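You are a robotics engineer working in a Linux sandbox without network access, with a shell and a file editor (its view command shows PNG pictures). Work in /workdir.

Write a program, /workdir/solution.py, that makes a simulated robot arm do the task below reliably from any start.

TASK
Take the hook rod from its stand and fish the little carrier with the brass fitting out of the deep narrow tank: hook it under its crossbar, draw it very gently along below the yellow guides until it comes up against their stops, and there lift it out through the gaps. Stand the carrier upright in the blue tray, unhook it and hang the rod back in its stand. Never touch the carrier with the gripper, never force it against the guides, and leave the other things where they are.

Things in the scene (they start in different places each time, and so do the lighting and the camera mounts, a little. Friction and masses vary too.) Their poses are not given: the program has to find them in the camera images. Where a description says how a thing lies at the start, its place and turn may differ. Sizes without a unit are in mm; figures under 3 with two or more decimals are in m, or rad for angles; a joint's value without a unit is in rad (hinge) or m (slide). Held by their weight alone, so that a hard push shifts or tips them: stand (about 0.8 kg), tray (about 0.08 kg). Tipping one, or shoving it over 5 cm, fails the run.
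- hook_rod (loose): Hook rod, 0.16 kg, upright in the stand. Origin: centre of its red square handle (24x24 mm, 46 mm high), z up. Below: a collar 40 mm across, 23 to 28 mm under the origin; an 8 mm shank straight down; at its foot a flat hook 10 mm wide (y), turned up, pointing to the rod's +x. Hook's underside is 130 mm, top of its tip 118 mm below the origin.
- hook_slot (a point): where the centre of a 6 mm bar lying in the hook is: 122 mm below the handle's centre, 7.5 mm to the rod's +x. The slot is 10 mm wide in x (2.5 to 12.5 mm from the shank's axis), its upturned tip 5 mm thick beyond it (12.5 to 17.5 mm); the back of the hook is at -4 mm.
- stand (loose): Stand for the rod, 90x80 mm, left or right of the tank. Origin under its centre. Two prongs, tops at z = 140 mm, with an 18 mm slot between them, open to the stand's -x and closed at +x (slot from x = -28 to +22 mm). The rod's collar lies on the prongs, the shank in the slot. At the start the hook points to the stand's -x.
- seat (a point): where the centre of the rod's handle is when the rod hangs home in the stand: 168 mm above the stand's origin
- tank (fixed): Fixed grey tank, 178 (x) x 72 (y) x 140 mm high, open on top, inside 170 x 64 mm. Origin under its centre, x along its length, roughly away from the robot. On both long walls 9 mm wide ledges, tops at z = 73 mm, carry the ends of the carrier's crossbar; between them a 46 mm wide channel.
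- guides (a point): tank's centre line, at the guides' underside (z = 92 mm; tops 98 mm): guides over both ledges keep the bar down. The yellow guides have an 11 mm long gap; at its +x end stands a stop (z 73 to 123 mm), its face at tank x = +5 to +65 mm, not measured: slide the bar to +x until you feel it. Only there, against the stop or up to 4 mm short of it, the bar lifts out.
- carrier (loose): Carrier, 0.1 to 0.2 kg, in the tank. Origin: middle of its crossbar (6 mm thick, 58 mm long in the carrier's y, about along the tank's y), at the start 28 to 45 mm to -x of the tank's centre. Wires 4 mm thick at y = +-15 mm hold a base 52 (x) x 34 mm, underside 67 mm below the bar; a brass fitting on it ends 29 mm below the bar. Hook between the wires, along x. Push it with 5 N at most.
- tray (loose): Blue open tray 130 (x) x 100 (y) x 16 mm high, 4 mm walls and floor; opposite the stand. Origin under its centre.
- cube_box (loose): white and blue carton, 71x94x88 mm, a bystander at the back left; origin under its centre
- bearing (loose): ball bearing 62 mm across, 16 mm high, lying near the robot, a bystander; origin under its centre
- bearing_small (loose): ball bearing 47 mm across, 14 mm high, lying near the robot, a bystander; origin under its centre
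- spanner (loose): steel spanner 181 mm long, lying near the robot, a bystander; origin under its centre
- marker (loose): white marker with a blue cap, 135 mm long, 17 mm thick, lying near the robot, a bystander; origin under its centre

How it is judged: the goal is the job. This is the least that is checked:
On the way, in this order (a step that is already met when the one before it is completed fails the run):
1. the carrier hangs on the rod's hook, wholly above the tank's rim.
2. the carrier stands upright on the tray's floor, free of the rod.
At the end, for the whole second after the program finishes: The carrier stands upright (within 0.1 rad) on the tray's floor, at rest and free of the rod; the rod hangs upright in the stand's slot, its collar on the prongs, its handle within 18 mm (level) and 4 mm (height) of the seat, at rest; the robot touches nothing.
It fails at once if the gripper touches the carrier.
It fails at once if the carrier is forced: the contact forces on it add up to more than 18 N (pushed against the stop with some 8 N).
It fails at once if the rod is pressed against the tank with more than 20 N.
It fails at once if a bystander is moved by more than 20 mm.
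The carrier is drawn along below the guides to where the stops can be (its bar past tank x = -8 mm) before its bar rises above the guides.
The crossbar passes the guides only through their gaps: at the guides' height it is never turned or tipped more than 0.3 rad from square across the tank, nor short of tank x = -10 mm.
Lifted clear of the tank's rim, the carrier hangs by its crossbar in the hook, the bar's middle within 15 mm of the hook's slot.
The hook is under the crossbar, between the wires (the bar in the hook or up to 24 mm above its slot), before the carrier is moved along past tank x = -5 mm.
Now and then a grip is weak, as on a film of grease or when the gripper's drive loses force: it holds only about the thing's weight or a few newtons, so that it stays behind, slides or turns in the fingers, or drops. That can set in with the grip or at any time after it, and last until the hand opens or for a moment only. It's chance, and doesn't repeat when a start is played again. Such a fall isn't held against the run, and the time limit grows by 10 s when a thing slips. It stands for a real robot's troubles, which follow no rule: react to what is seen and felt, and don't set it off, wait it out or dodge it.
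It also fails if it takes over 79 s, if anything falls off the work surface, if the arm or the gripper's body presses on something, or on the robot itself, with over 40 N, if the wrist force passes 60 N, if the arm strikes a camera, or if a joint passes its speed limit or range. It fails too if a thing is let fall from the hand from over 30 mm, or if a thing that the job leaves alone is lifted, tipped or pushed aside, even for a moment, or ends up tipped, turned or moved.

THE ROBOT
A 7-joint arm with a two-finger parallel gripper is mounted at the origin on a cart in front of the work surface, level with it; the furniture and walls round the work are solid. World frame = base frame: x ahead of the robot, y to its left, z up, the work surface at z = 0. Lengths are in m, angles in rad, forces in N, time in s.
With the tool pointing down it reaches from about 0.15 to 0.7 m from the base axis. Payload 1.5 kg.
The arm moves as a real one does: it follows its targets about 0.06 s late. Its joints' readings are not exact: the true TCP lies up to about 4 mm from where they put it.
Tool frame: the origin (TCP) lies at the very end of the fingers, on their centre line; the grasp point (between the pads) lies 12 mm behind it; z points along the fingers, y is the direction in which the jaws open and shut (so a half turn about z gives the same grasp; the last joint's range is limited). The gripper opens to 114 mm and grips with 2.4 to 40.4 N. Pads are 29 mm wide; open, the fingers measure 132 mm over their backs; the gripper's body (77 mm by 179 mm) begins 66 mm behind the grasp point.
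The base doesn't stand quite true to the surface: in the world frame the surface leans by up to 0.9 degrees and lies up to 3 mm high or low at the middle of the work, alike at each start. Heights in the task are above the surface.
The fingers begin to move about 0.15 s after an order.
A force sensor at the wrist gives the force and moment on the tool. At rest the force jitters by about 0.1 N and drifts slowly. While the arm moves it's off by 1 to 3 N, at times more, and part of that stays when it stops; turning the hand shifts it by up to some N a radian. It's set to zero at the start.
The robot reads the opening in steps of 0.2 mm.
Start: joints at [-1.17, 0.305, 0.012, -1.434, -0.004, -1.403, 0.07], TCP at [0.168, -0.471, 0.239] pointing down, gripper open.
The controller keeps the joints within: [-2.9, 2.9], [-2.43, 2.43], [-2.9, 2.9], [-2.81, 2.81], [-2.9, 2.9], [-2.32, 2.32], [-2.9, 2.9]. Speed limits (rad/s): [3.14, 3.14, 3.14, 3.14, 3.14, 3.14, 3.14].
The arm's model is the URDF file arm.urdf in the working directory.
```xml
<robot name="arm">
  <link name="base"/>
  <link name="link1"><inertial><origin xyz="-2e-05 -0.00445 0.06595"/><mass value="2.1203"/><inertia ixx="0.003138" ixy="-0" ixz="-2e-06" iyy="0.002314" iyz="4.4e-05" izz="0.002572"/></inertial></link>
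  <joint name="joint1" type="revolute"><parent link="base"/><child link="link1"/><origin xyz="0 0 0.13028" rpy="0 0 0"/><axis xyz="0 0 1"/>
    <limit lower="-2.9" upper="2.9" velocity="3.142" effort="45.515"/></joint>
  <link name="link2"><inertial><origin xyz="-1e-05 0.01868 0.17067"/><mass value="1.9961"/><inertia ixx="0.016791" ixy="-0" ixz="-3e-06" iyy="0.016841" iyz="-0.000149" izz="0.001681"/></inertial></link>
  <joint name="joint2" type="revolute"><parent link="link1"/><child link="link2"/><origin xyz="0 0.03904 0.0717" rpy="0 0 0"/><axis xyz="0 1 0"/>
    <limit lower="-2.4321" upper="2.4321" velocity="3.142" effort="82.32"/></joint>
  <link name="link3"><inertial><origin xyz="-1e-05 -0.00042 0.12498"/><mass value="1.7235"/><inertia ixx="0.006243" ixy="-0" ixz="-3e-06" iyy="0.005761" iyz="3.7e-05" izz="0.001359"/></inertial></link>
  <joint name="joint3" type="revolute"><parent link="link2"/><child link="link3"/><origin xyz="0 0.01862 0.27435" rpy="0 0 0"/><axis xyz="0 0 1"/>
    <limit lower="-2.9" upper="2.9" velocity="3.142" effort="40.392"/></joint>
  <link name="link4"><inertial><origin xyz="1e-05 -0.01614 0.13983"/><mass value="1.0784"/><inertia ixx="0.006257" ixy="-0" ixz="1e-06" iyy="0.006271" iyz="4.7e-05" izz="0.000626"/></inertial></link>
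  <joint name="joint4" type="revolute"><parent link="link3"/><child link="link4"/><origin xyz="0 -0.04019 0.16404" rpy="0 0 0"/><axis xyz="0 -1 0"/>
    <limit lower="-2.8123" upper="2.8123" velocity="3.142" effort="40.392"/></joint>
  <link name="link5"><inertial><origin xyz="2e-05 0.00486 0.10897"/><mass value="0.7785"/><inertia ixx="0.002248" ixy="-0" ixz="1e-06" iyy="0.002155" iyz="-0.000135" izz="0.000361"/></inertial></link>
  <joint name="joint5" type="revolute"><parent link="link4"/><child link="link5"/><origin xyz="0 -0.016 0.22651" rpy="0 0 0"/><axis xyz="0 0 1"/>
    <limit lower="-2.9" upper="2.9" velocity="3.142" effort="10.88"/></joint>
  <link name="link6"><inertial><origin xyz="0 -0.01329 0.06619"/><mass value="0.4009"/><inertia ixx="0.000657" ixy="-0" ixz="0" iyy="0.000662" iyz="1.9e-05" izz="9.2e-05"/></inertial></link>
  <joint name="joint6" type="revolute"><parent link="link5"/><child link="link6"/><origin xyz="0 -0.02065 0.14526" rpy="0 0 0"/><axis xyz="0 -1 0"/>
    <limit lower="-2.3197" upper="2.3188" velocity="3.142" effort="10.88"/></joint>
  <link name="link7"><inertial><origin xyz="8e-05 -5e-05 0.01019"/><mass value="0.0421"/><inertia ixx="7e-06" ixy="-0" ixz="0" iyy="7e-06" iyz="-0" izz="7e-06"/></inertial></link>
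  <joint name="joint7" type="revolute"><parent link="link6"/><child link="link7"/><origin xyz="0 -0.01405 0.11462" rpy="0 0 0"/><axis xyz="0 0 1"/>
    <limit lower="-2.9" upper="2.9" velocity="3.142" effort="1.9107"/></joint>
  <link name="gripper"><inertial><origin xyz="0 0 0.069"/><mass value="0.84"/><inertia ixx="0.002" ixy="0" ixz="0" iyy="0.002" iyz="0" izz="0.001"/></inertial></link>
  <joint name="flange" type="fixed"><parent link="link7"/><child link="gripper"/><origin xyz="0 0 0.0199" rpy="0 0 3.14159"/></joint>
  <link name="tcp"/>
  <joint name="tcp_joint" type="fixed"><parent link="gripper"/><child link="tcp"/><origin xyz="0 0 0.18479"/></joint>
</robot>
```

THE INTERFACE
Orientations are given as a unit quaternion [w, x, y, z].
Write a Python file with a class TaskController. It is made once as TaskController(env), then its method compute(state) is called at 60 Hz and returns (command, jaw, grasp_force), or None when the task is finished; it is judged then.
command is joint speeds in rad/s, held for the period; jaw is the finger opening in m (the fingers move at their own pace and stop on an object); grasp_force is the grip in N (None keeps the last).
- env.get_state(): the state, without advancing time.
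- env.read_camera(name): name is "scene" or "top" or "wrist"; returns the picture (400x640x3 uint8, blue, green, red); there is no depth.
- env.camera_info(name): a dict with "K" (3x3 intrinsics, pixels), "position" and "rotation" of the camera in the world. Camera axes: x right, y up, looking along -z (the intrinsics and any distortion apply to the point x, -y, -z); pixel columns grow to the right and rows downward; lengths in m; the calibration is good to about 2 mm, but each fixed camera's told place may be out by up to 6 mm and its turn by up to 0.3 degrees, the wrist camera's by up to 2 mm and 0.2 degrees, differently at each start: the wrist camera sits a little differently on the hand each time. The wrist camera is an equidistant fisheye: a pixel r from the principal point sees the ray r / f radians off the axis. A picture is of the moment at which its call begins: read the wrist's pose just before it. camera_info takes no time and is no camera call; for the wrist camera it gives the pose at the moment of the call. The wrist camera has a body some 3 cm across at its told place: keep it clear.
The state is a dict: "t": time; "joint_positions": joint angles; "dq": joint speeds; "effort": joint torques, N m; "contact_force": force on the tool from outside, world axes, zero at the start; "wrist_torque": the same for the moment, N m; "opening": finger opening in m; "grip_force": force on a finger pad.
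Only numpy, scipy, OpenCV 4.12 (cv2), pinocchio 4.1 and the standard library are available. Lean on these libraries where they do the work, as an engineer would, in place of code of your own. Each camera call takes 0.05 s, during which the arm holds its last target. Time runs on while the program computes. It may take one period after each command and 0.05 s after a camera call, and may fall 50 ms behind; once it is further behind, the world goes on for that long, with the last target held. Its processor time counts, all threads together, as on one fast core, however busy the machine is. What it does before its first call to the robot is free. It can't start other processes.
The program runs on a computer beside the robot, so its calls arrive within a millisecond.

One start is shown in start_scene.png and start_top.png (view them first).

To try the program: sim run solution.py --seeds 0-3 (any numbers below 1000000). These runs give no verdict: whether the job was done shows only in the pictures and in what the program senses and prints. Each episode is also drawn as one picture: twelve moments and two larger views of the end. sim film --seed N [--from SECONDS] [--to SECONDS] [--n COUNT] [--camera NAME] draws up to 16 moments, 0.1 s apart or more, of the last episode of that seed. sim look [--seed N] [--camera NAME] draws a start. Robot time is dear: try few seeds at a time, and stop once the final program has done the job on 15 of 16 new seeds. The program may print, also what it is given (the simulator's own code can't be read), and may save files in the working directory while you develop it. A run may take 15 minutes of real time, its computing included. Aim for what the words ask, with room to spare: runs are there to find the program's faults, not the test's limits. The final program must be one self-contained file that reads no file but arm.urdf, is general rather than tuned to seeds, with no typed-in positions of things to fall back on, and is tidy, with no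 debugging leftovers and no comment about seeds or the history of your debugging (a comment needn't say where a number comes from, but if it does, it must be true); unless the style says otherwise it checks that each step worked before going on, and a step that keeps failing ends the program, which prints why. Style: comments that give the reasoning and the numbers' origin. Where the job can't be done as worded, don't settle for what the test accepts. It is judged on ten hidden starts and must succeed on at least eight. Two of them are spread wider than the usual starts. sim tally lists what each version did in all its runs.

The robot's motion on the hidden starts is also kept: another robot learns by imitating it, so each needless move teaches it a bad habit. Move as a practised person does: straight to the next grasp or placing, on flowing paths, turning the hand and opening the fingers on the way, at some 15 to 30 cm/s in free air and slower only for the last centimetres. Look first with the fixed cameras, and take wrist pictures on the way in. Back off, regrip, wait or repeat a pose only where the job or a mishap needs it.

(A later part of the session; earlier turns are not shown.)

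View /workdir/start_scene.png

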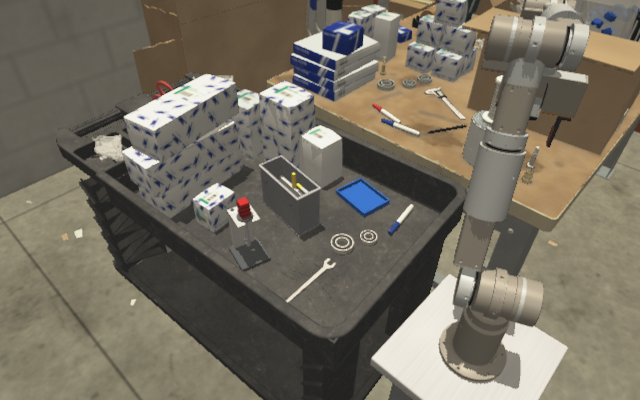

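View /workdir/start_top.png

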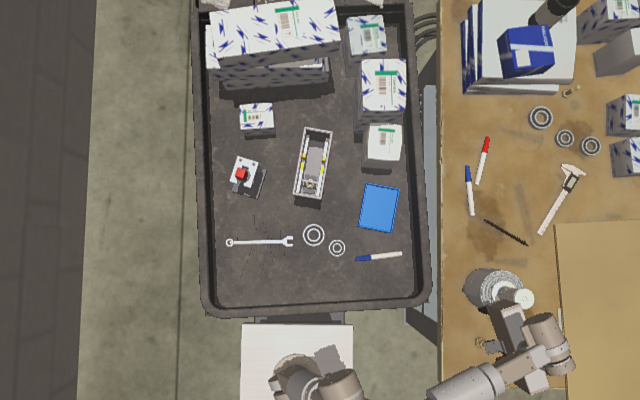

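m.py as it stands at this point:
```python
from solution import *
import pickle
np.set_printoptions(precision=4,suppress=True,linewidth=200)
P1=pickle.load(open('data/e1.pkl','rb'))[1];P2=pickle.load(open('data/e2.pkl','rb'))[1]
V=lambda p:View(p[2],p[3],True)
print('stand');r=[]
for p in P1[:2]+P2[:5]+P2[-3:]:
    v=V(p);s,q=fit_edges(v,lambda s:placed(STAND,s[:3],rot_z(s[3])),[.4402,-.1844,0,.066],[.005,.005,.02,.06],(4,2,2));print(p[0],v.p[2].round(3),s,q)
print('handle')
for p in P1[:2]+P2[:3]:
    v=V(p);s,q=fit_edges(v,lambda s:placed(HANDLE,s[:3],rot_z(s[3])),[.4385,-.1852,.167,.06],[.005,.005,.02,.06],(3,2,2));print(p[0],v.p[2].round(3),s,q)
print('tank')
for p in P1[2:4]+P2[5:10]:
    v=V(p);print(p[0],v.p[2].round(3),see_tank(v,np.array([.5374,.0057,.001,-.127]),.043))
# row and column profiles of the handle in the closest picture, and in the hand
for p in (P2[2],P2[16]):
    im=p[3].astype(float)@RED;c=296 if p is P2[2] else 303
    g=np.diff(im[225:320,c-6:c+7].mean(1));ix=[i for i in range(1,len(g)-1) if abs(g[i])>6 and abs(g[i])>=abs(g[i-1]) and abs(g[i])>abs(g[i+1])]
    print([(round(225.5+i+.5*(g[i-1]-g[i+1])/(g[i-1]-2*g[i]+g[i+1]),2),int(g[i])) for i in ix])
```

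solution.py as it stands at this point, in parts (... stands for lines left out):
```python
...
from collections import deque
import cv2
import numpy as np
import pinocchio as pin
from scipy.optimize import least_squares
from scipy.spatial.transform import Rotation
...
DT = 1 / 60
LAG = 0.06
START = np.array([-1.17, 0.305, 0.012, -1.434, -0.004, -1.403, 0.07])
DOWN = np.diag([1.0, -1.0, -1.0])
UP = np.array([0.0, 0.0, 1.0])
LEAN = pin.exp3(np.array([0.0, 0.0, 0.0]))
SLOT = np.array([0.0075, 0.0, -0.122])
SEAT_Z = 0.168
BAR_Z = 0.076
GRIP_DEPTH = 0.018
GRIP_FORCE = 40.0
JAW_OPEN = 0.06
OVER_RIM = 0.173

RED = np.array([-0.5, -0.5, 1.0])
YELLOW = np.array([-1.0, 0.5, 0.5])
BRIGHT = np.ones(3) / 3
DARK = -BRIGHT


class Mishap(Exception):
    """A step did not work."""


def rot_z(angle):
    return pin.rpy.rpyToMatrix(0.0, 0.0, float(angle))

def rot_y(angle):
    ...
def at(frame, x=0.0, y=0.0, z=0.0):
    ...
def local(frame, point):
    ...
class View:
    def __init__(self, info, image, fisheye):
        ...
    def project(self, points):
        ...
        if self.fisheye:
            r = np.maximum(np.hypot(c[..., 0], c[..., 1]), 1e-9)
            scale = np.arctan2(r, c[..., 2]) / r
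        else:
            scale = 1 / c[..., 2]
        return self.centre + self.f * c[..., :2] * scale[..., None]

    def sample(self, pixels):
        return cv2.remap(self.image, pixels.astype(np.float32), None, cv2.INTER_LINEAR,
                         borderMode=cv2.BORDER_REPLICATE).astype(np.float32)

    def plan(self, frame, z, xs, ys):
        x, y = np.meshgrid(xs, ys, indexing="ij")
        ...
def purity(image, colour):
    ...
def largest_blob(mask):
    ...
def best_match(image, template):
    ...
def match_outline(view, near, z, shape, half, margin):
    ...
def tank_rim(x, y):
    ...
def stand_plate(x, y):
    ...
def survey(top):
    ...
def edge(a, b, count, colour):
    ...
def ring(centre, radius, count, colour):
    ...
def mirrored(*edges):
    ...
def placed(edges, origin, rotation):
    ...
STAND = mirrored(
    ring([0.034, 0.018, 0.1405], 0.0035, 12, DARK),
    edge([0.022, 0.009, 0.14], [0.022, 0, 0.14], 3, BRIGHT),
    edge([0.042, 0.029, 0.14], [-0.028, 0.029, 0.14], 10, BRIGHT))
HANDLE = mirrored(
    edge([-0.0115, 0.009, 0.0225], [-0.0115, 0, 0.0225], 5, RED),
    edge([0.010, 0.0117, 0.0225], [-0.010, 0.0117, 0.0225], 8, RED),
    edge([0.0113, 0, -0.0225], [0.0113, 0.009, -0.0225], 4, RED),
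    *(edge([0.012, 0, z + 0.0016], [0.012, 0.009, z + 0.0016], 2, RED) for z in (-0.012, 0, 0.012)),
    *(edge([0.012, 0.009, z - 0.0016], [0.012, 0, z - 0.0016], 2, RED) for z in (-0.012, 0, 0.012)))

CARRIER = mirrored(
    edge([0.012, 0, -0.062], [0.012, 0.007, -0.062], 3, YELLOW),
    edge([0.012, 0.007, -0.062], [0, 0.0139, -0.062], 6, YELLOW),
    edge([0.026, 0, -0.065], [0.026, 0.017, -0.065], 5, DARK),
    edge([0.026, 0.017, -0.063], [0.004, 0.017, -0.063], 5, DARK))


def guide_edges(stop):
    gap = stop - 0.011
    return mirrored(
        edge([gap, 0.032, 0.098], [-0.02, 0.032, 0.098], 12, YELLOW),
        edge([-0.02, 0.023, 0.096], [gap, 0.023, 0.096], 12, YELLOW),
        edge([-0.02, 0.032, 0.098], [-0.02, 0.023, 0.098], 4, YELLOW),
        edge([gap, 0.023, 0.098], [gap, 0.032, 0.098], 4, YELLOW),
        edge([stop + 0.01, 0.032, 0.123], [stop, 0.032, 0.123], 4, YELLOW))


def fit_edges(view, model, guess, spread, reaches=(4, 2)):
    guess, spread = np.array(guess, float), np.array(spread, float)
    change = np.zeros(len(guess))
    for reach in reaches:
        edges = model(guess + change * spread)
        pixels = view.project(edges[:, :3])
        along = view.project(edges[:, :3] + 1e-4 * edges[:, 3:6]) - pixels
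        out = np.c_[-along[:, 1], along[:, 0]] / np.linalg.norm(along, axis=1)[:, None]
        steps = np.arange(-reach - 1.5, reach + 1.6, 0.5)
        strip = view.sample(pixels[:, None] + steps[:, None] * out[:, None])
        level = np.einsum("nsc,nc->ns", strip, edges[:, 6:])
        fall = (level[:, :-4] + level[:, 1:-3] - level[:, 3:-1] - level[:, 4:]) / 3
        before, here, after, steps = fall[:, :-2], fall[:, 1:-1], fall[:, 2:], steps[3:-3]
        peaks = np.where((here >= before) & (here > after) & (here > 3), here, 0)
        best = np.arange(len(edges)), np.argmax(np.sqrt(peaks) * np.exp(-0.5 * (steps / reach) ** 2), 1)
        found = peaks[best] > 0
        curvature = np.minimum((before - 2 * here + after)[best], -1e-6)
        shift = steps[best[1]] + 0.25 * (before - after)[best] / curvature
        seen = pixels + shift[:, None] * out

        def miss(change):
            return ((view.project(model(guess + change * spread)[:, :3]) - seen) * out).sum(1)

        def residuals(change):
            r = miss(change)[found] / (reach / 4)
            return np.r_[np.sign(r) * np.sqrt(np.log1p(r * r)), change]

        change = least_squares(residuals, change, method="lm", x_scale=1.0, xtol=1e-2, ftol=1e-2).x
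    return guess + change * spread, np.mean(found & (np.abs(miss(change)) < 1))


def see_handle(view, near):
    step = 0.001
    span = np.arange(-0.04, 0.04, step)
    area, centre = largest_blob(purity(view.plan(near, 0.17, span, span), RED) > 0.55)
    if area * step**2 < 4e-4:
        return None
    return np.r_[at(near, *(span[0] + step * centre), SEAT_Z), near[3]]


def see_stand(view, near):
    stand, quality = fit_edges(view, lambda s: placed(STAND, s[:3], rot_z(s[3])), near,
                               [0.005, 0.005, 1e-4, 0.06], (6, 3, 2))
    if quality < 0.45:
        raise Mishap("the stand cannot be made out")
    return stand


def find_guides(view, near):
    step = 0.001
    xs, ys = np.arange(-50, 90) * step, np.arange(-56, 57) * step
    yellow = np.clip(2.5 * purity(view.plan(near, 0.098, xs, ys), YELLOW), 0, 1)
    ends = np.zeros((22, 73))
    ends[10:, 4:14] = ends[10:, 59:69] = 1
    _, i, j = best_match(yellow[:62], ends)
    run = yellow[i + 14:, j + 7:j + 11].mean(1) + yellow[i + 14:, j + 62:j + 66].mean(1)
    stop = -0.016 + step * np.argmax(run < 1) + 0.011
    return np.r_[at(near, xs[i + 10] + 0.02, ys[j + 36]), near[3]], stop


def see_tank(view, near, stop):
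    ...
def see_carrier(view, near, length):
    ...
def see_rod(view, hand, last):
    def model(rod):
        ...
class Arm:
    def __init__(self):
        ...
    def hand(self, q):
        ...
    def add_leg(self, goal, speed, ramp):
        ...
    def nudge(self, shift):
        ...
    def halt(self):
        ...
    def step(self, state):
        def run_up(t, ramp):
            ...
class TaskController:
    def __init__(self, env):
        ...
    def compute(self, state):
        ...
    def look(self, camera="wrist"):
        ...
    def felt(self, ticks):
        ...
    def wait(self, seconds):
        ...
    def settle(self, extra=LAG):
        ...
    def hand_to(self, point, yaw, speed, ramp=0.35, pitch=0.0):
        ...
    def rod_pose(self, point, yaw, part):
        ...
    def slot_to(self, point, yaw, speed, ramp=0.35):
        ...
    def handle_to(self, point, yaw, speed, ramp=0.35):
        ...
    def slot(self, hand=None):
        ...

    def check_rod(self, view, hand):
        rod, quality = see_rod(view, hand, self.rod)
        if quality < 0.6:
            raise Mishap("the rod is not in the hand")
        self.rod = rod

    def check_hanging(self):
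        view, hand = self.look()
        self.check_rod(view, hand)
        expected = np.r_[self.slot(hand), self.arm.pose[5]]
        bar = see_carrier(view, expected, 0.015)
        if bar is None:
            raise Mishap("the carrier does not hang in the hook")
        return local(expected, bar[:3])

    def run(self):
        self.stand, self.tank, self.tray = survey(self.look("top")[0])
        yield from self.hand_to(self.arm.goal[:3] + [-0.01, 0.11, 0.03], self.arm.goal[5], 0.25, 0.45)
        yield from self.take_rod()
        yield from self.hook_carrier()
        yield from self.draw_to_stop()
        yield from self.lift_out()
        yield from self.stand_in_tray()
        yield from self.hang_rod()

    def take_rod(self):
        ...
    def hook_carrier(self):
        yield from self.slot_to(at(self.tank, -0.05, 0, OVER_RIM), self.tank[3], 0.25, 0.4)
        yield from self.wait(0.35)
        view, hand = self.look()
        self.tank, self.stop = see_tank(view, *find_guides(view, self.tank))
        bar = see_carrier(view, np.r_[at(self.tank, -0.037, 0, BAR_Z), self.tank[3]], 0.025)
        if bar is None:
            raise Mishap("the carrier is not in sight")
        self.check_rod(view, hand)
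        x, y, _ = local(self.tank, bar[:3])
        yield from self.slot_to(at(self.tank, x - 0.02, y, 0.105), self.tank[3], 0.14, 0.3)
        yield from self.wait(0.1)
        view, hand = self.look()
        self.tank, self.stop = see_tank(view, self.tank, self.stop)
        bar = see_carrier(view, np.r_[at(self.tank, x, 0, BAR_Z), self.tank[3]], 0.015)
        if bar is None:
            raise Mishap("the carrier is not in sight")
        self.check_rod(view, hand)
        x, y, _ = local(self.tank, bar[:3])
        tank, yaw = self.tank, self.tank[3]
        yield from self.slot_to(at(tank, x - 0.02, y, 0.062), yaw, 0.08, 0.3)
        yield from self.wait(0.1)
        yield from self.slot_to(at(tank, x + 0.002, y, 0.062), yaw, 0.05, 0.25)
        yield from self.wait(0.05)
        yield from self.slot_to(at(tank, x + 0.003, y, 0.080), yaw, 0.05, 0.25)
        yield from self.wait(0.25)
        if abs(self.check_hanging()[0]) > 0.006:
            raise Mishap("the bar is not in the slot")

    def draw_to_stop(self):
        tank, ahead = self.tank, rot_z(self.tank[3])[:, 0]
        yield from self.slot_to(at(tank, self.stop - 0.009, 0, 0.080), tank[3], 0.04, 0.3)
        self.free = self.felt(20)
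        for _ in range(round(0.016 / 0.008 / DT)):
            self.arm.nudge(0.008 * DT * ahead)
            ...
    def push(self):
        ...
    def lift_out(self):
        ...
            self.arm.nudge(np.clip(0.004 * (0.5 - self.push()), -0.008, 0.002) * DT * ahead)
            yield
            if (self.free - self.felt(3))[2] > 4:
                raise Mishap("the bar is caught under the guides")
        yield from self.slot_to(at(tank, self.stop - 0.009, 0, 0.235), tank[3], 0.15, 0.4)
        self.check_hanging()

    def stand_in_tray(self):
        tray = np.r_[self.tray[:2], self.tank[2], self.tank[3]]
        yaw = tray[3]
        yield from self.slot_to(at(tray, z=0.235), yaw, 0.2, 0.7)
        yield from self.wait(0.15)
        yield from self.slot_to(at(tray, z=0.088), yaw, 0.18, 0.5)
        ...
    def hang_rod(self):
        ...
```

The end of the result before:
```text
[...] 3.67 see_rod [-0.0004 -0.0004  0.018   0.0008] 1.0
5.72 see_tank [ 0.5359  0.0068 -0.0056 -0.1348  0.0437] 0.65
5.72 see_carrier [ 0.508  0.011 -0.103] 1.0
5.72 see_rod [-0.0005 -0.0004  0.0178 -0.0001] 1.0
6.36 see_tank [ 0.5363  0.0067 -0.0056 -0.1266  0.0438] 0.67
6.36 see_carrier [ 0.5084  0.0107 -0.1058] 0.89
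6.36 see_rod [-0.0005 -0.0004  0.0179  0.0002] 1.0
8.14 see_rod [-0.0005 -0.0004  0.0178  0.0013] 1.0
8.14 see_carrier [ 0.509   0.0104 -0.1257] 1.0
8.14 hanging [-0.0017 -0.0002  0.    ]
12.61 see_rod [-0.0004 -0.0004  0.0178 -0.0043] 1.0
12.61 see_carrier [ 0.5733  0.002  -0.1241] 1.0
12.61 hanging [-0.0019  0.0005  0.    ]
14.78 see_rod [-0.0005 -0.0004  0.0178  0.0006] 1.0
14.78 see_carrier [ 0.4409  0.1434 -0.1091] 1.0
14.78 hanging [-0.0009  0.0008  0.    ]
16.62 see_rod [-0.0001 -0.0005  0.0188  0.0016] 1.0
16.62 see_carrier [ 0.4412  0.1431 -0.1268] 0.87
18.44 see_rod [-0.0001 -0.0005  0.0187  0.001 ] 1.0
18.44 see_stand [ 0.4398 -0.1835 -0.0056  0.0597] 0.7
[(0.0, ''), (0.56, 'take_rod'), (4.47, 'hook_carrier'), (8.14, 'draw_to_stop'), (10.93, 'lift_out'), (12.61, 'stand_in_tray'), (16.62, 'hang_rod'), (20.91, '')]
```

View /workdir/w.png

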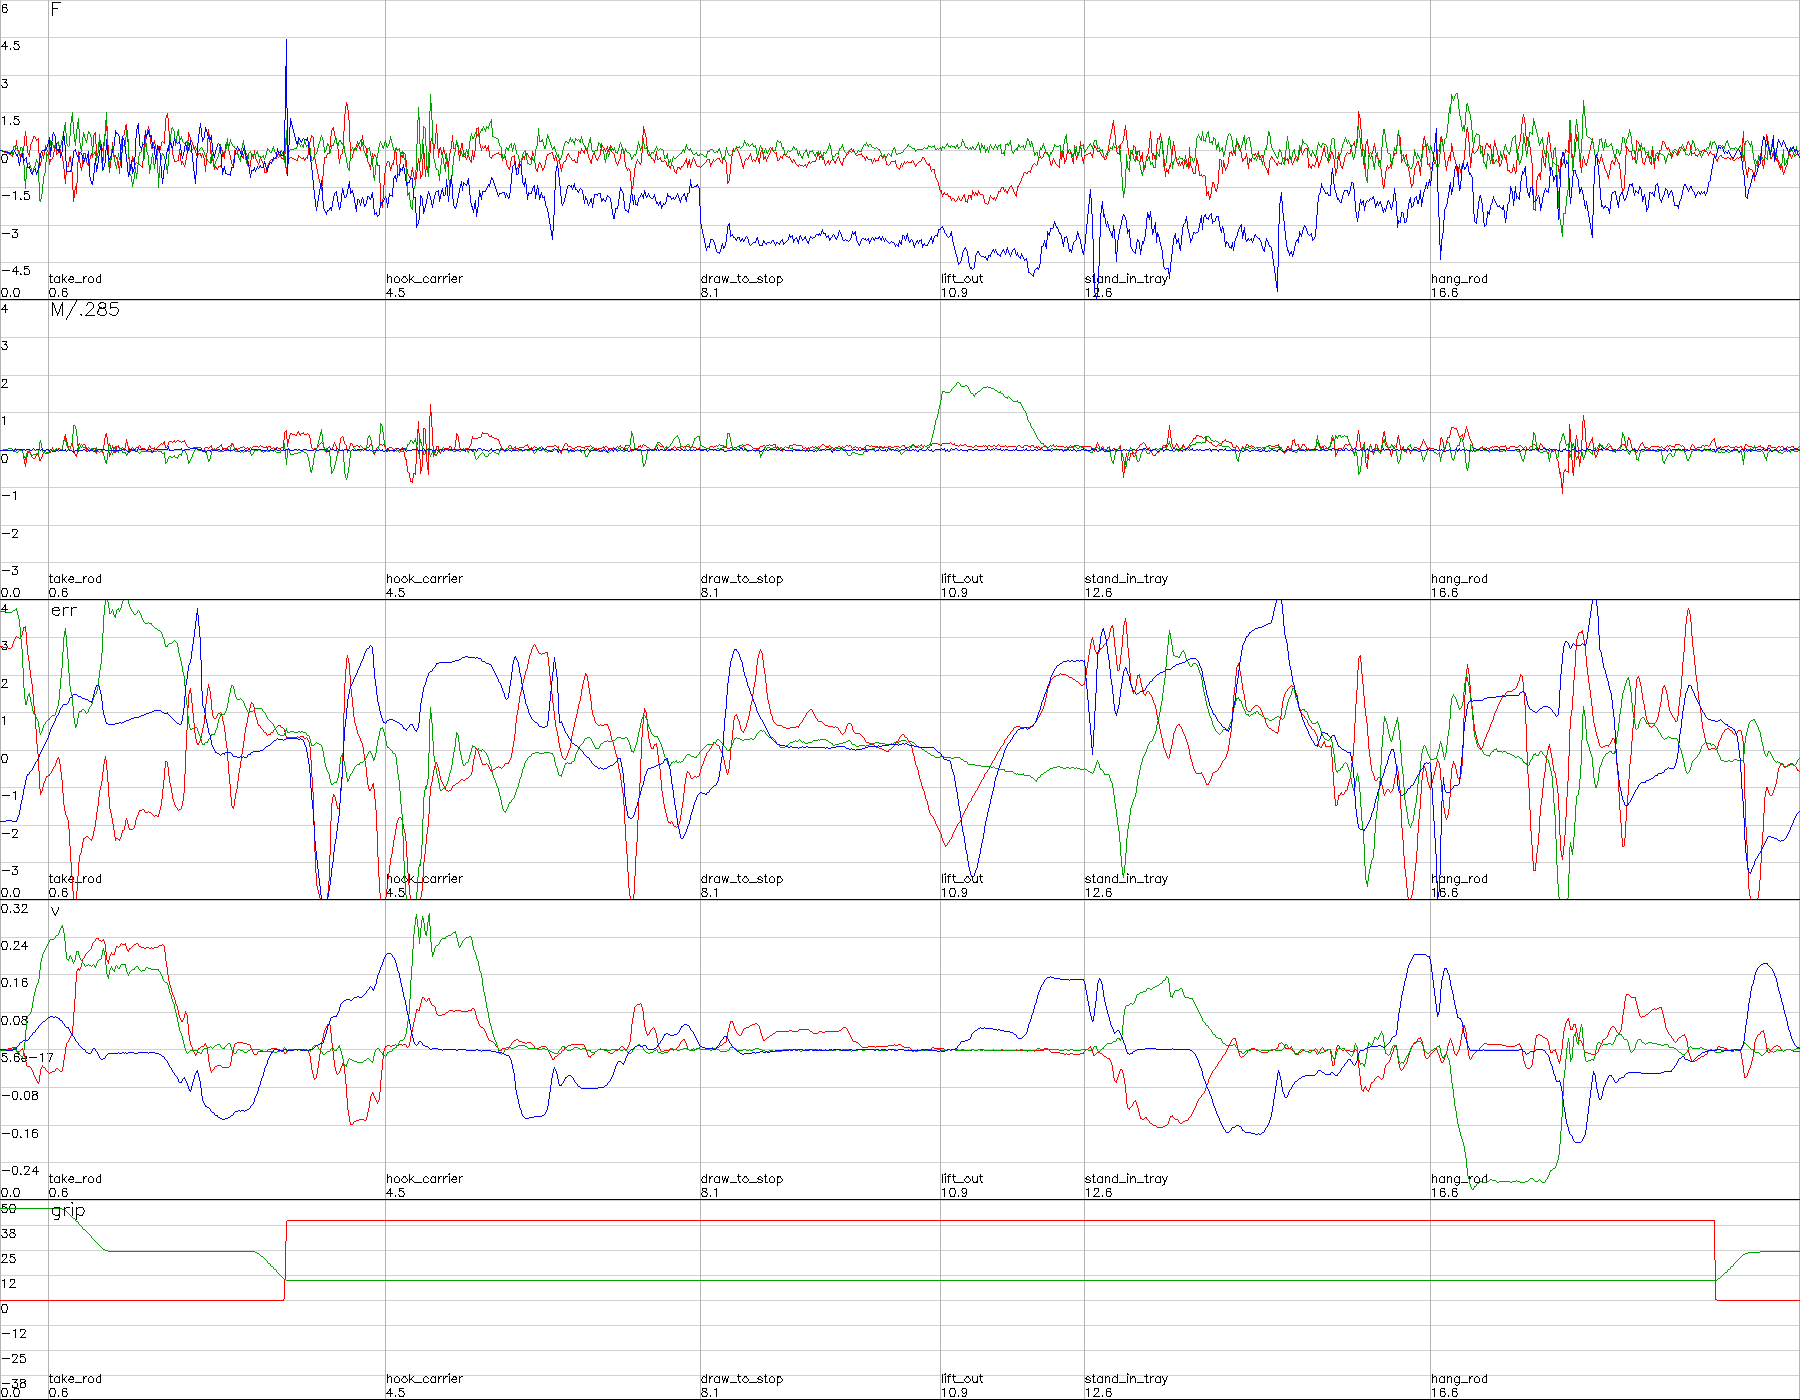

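```bash
cd /workdir; for i in 4 5 6; do python3 show.py s$i q; cp t.png t$i.png; cp w.png w$i.png; done; python3 -c "
import cv2,numpy as np
cv2.imwrite('t.png',np.vstack([cv2.imread(f't{i}.png')[:1036] for i in (4,6)]))"
```

View /workdir/t.png

View /workdir/t5.png

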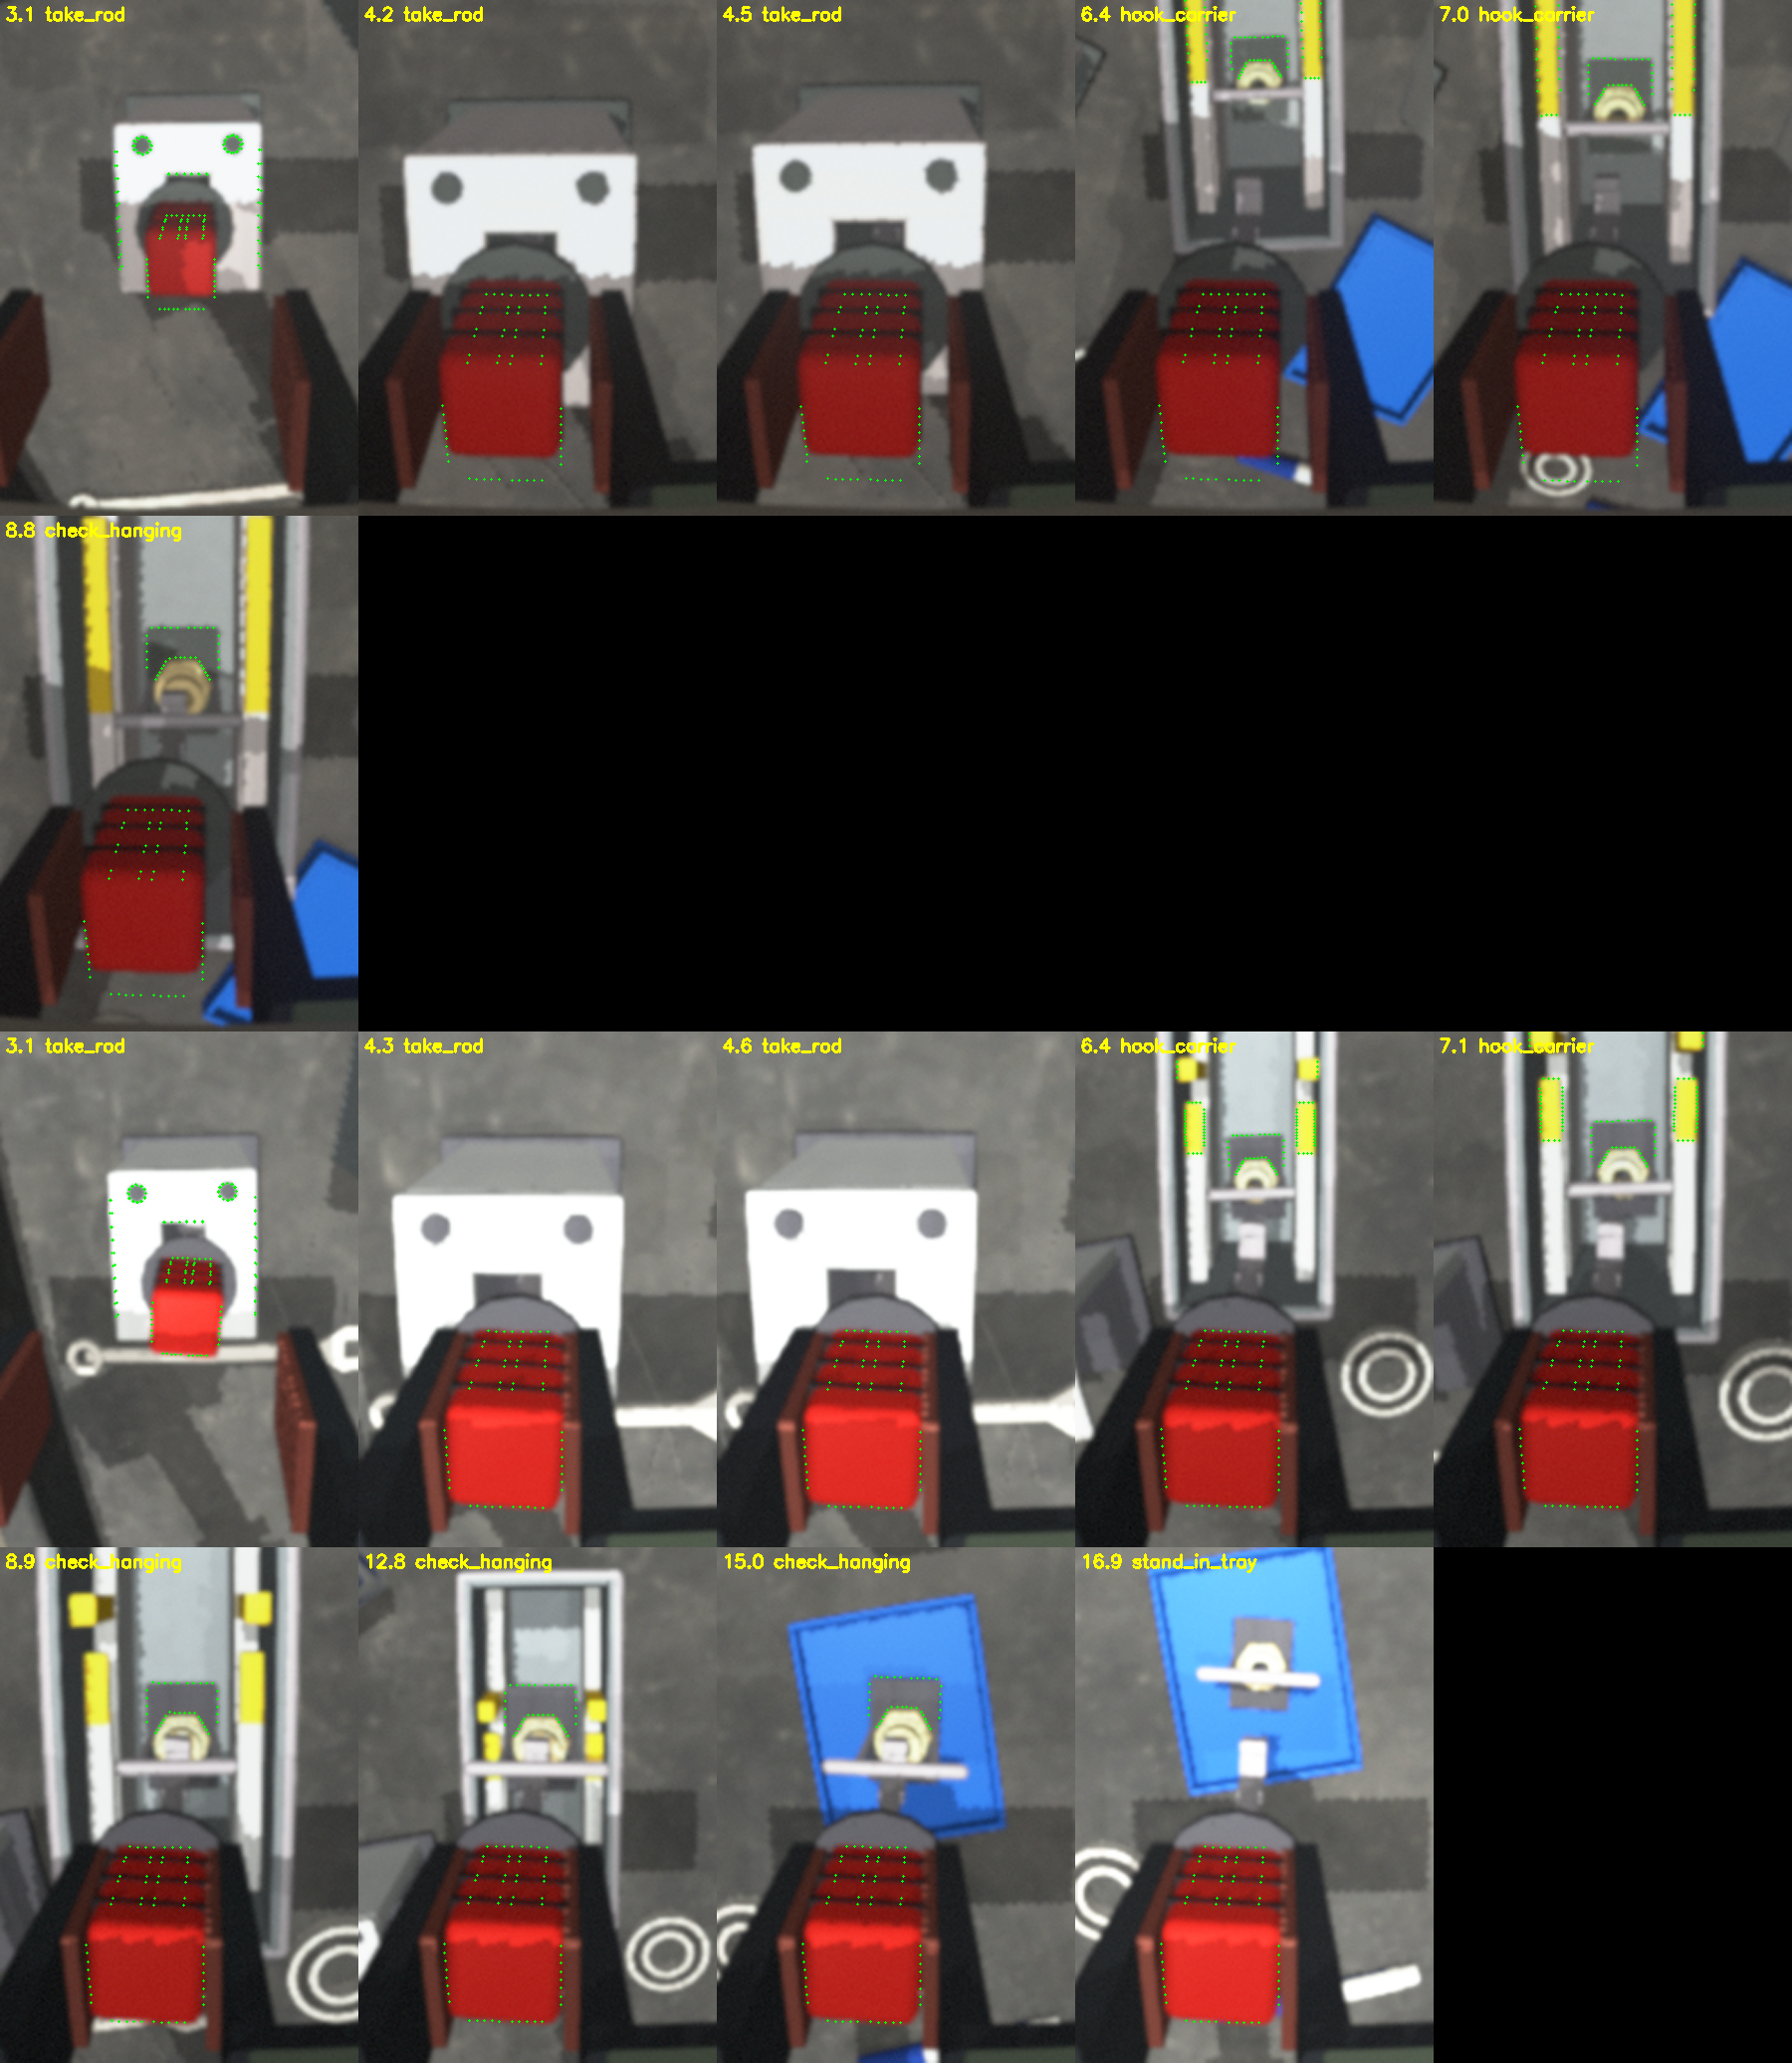

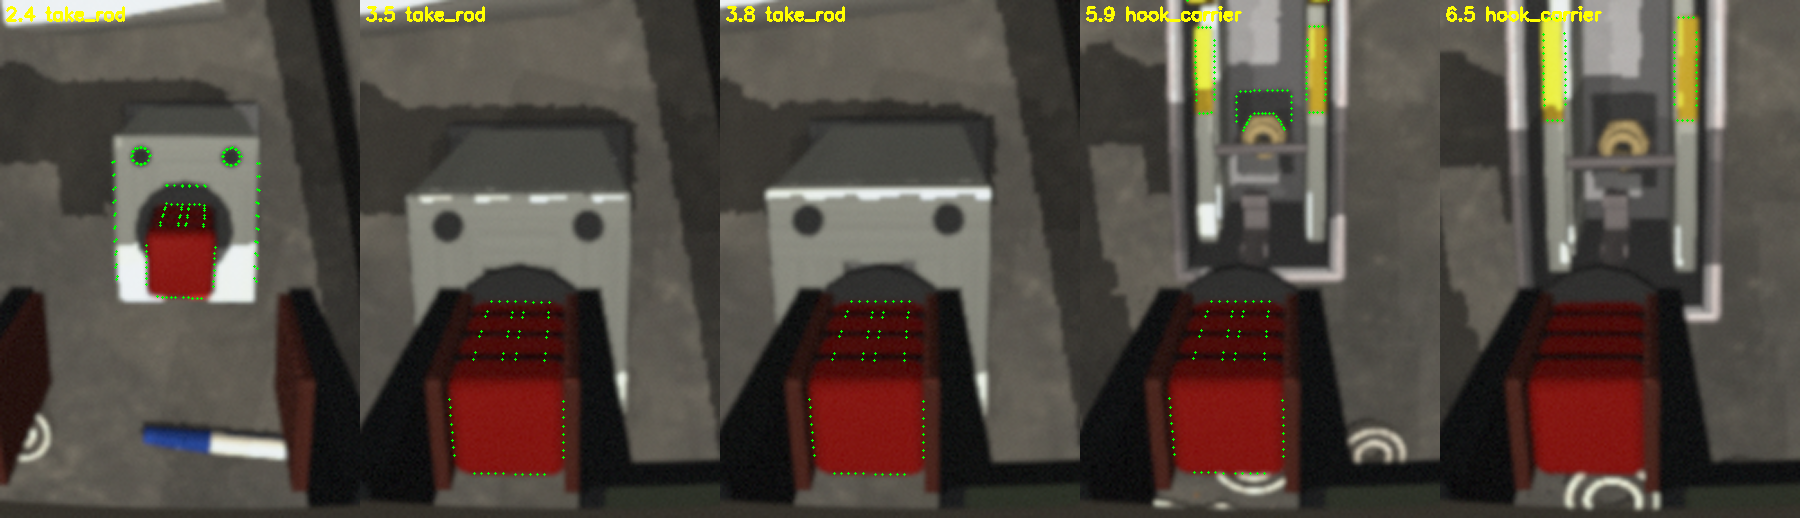

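```bash
cd /workdir; python3 - <<'E'
s=open('solution.py').read()
a=s.index('CARRIER = mirrored');b=s.index('def guide_edges')
s=s[:a]+'''CARRIER = mirrored(
    edge([0.012, 0, -0.062], [0.012, 0.007, -0.062], 3, WARM),
    edge([0.012, 0.007, -0.062], [0, 0.0139, -0.062], 6, WARM),
    edge([0.026, 0, -0.065], [0.026, 0.017, -0.065], 5, NOT_BLUE),
    edge([0.026, 0.017, -0.063], [0.004, 0.017, -0.063], 5, NOT_BLUE),
    edge([0.003, 0.010, 0], [0.003, 0.021, 0], 3, WARM),
    edge([-0.003, 0.021, 0], [-0.003, 0.006, 0], 4, WARM))


'''+s[b:]
s=s.replace("DARK = -BRIGHT\n","DARK = -BRIGHT\nWARM = np.array([0.0, 0.0, 1.0])\nNOT_BLUE = np.array([-1.0, 0.0, 0.0])\n")
s=s.replace('''        pixels = view.project(edges[:, :3])
        along = view.project(edges[:, :3] + 1e-4 * edges[:, 3:6]) - pixels
        out = np.c_[-along[:, 1], along[:, 0]] / np.linalg.norm(along, axis=1)[:, None]
''','''        pixels, out = view.outline(edges)
''')
s=s.replace('''    def sample(self''','''    def outline(self, edges):
        pixels = self.project(edges[:, :3])
        along = self.project(edges[:, :3] + 1e-4 * edges[:, 3:6]) - pixels
        return pixels, np.c_[-along[:, 1], along[:, 0]] / np.linalg.norm(along, axis=1)[:, None]

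    def sample(self''')
a=s.index('def see_handle');b=s.index('def find_guides')
s=s[:a]+'''def search(view, edges, frame, reach_x, reach_y):
    edges = placed(edges, frame[:3], rot_z(frame[3]))
    x, y = np.meshgrid(*(np.arange(-r, r + 1e-6, 0.001) for r in (reach_x, reach_y)))
    shifts = np.c_[x.ravel(), y.ravel()] @ rot_z(frame[3]).T[:2]
    pixels = view.project(edges[:, :3] + shifts[:, None])
    _, out = view.outline(edges)
    fall = np.einsum("snc,nc->sn", view.sample(pixels - out) - view.sample(pixels + out), edges[:, 6:])
    return frame + np.r_[shifts[np.argmax(np.mean(fall / (np.abs(fall) + 15), 1))], 0]


def locate(view, edges, near, reach_x, reach_y, z_spread=1e-4):
    return fit_edges(view, lambda f: placed(edges, f[:3], rot_z(f[3])), search(view, edges, near, reach_x, reach_y),
                     [0.003, 0.003, z_spread, 0.08], (3, 2))


'''+s[b:]
open('solution.py','w').write(s)
E
cat > lib.py <<'E'
from solution import *
import pickle,time
np.set_printoptions(precision=4,suppress=True,linewidth=200)
def load(n):
    L=pickle.load(open(f'data/{n}.pkl','rb'));o=[]
    for t,nm,c,d,h in L['pics']:
        v=View.__new__(View);v.__dict__.update(d);o.append((t,nm,v,pin.SE3(h)))
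    return L,o
E
cat > m.py <<'E'
from lib import *
for n in 's3 s4 s5 s6'.split():
    L,P=load(n);W=L['world'];print(n,'opening',L['log'][330][0]['opening'])
    st=survey(P[0][2])[0];st[2]=-.003+.016*st[1];v=P[1][2]
    t=time.time();s,q=locate(v,STAND,st,.016,.016);print('stand',s,q,s-st,time.time()-t)
    for zs in (1e-4,.01):
        h,q=locate(v,HANDLE,s+[0,0,.168,0],.009,.007,zs);print(' handle',local(s,h[:3]),h[3]-s[3],q)
    for i,nm,uv,r in L['fits']:
        if nm=='see_tank':
            v=P[i][2];T=r[0];g=guide_edges(T[4]);print('  tank free z',fit_edges(v,lambda t:placed(g,t[:3],rot_z(t[3])),T[:4],[.005,.005,.01,.04]))
            T=T[:4].copy();T[2]=-.003+.016*T[1]
            t=time.time();c,q=locate(v,CARRIER,np.r_[at(T,-.037,0,.076),T[3]],.016,.005);print('  carrier',local(T,c[:3]),c[3]-T[3],q,time.time()-t)
    for t,nm,v,h in P:
        if nm=='check_hanging':
            e=np.r_[h.act(np.array([0,0,.018])+SLOT),W['tank'][3]];c,q=locate(v,CARRIER,e,.014,.008);print('  hang',local(e,c[:3]),c[3]-e[3],q)
        if nm=='stand_in_tray':
            e=np.r_[W['tray'][:2],.071-.003+.016*W['tray'][1],W['tank'][3]];c,q=locate(v,CARRIER,e,.014,.008);print('  tray',local(e,c[:3]),c[3]-e[3],q)
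    t,nm,v,h=P[3];e=np.r_[h.act(np.array([0,0,.018])+SLOT),W['tank'][3]];print('  none',locate(v,CARRIER,e,.014,.008)[1])
    t,nm,v,h=P[4];e=np.r_[h.act(np.array([-.03,0,.018])+SLOT),W['tank'][3]];print('  none',locate(v,CARRIER,e,.014,.008)[1])
    S=np.array([l[3] for l in L['log']]);F=np.array([l[0]['contact_force'][2] for l in L['log']]);t=np.array([l[0]['t'] for l in L['log']])
    td=[a for a,b in L['marks'] if b=='draw_to_stop']
    if td:
        k=np.flatnonzero((t>td[0]-.45)&(t<td[0]+.1));print('  pickup',[(round(S[i,2]*1e3,1).item(),round(F[i],1).item()) for i in k[::2]])
E
python3 m.py
```

```text
s3 opening 0.023793
stand [ 0.4395 -0.1841 -0.006   0.0626] 0.84 [-0.0043  0.0035  0.      0.0026] 0.017555952072143555
 handle [-0.0032 -0.0015  0.168 ] -0.022326242630862886 0.896551724137931
 handle [-0.0033 -0.0015  0.1676] -0.022068804833917238 0.896551724137931
  tank free z (array([ 0.5364,  0.0064,  0.0026, -0.1324]), np.float64(0.9583333333333334))
  carrier [-0.0284  0.0002  0.076 ] 0.03140158529466838 0.9230769230769231 0.00831747055053711
  tank free z (array([ 0.5368,  0.0061,  0.0021, -0.1304]), np.float64(0.9166666666666666))
  carrier [-0.0286  0.0004  0.076 ] 0.023449644940508385 0.8076923076923077 0.004693746566772461
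  hang [-0.0025 -0.0006 -0.    ] -0.0016167249625020086 0.8461538461538461
  hang [-0.0019  0.0001  0.    ] -0.00014960359810950452 0.8076923076923077
  hang [-0.0017  0.0005  0.    ] 0.011342002942273277 0.9230769230769231
  tray [-0.0012  0.0013 -0.    ] -0.0012041099373815423 0.8846153846153846
  none 0.15384615384615385
  none 0.2692307692307692
  pickup [(57.2, -2.2), (58.3, -2.1), (59.4, -1.9), (60.5, -2.0), (61.5, -2.0), (62.6, -1.7), (63.9, -2.1), (65.6, -1.8), (67.4, -2.1), (69.2, -1.7), (70.7, -1.5), (71.9, -1.4), (72.7, -1.4), (73.1, -2.9), (73.2, -3.9)]
s4 opening 0.038115
stand [ 0.5659  0.0564 -0.002  -0.2895] 1.0 [ 0.0013 -0.0046  0.      0.0105] 0.01458883285522461
 handle [0.001 0.001 0.168] -0.02391729401438808 0.7241379310344828
 handle [-0.0001  0.0011  0.1648] -0.02994298769573861 0.7241379310344828
  tank free z (array([ 0.6319, -0.0831, -0.0017,  0.2864]), np.float64(1.0))
  carrier [-0.03    0.0014  0.076 ] -0.009681577455947 0.9615384615384616 0.006729602813720703
  tank free z (array([ 0.6321, -0.0833, -0.0025,  0.2865]), np.float64(0.8611111111111112))
  carrier [-0.03    0.0013  0.076 ] -0.013501997433254531 0.9423076923076923 0.006403684616088867
  hang [ 0.0051 -0.0006  0.    ] -0.0029189694302169666 0.6538461538461539
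  none 0.17307692307692307
  none 0.40384615384615385
  pickup [(59.4, -2.0), (60.5, -2.1), (61.8, -1.6), (63.1, -1.5), (64.3, -1.9), (65.6, -1.8), (66.9, -1.9), (68.2, -2.0), (69.5, -1.8), (70.6, -1.5), (71.7, -1.7), (72.7, -1.6), (73.4, -2.7), (72.3, -2.9), (72.6, -3.0)]
s5 opening 0.023793
stand [ 0.5087 -0.2389 -0.0068 -0.1484] 0.96 [-0.0024 -0.0025  0.     -0.0084] 0.012529134750366211
 handle [0.004  0.0002 0.168 ] -0.04321510220313457 0.6896551724137931
 handle [0.0036 0.0001 0.1664] -0.021736254534400035 0.7241379310344828
  tank free z (array([ 0.631 , -0.0372,  0.0001, -0.0652]), np.float64(1.0))
  carrier [-0.0408  0.0015  0.076 ] 0.02051431632681308 0.8461538461538461 0.0070760250091552734
  tank free z (array([ 0.631 , -0.0374,  0.0004, -0.0656]), np.float64(1.0))
  carrier [-0.0407  0.0015  0.076 ] -0.004073276097499592 0.9038461538461539 0.0066835880279541016
  none 0.21153846153846154
  none 0.4423076923076923
s6 opening 0.024717
stand [ 0.4762  0.1392 -0.0007 -0.0833] 0.9 [-0.0035 -0.0019  0.      0.0167] 0.013281822204589844
 handle [-0.0027 -0.0024  0.168 ] -0.08749602488771745 0.8275862068965517
 handle [-0.0039 -0.0023  0.1646] -0.08706207879848808 0.8103448275862069
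  tank free z (array([ 0.5741, -0.0041,  0.0045, -0.273 ]), np.float64(1.0))
  carrier [-0.0444  0.0004  0.076 ] 0.021226924961903093 1.0 0.0074808597564697266
  tank free z (array([ 0.5741, -0.0041,  0.0036, -0.2712]), np.float64(1.0))
  carrier [-0.0443  0.0005  0.076 ] 0.012746783760083813 0.9615384615384616 0.007082462310791016
  hang [-0.0017 -0.0004  0.    ] 0.005084043550531381 0.8269230769230769
  hang [-0.0024 -0.0004 -0.    ] -0.000799144071395308 0.75
  hang [-0.0021 -0.0029  0.    ] -0.028757583160637756 0.5769230769230769
  tray [ 0.0001  0.0005 -0.    ] -0.07244505232524945 1.0
  none 0.07692307692307693
  none 0.5
  pickup [(62.9, -1.8), (64.0, -1.7), (65.2, -1.3), (66.3, -1.5), (67.5, -1.4), (68.7, -1.3), (69.9, -1.8), (71.3, -1.6), (73.0, -1.2), (74.7, -1.3), (76.0, -2.8), (76.9, -3.2), (77.6, -3.2), (77.8, -3.1), (78.4, -3.6)]
```

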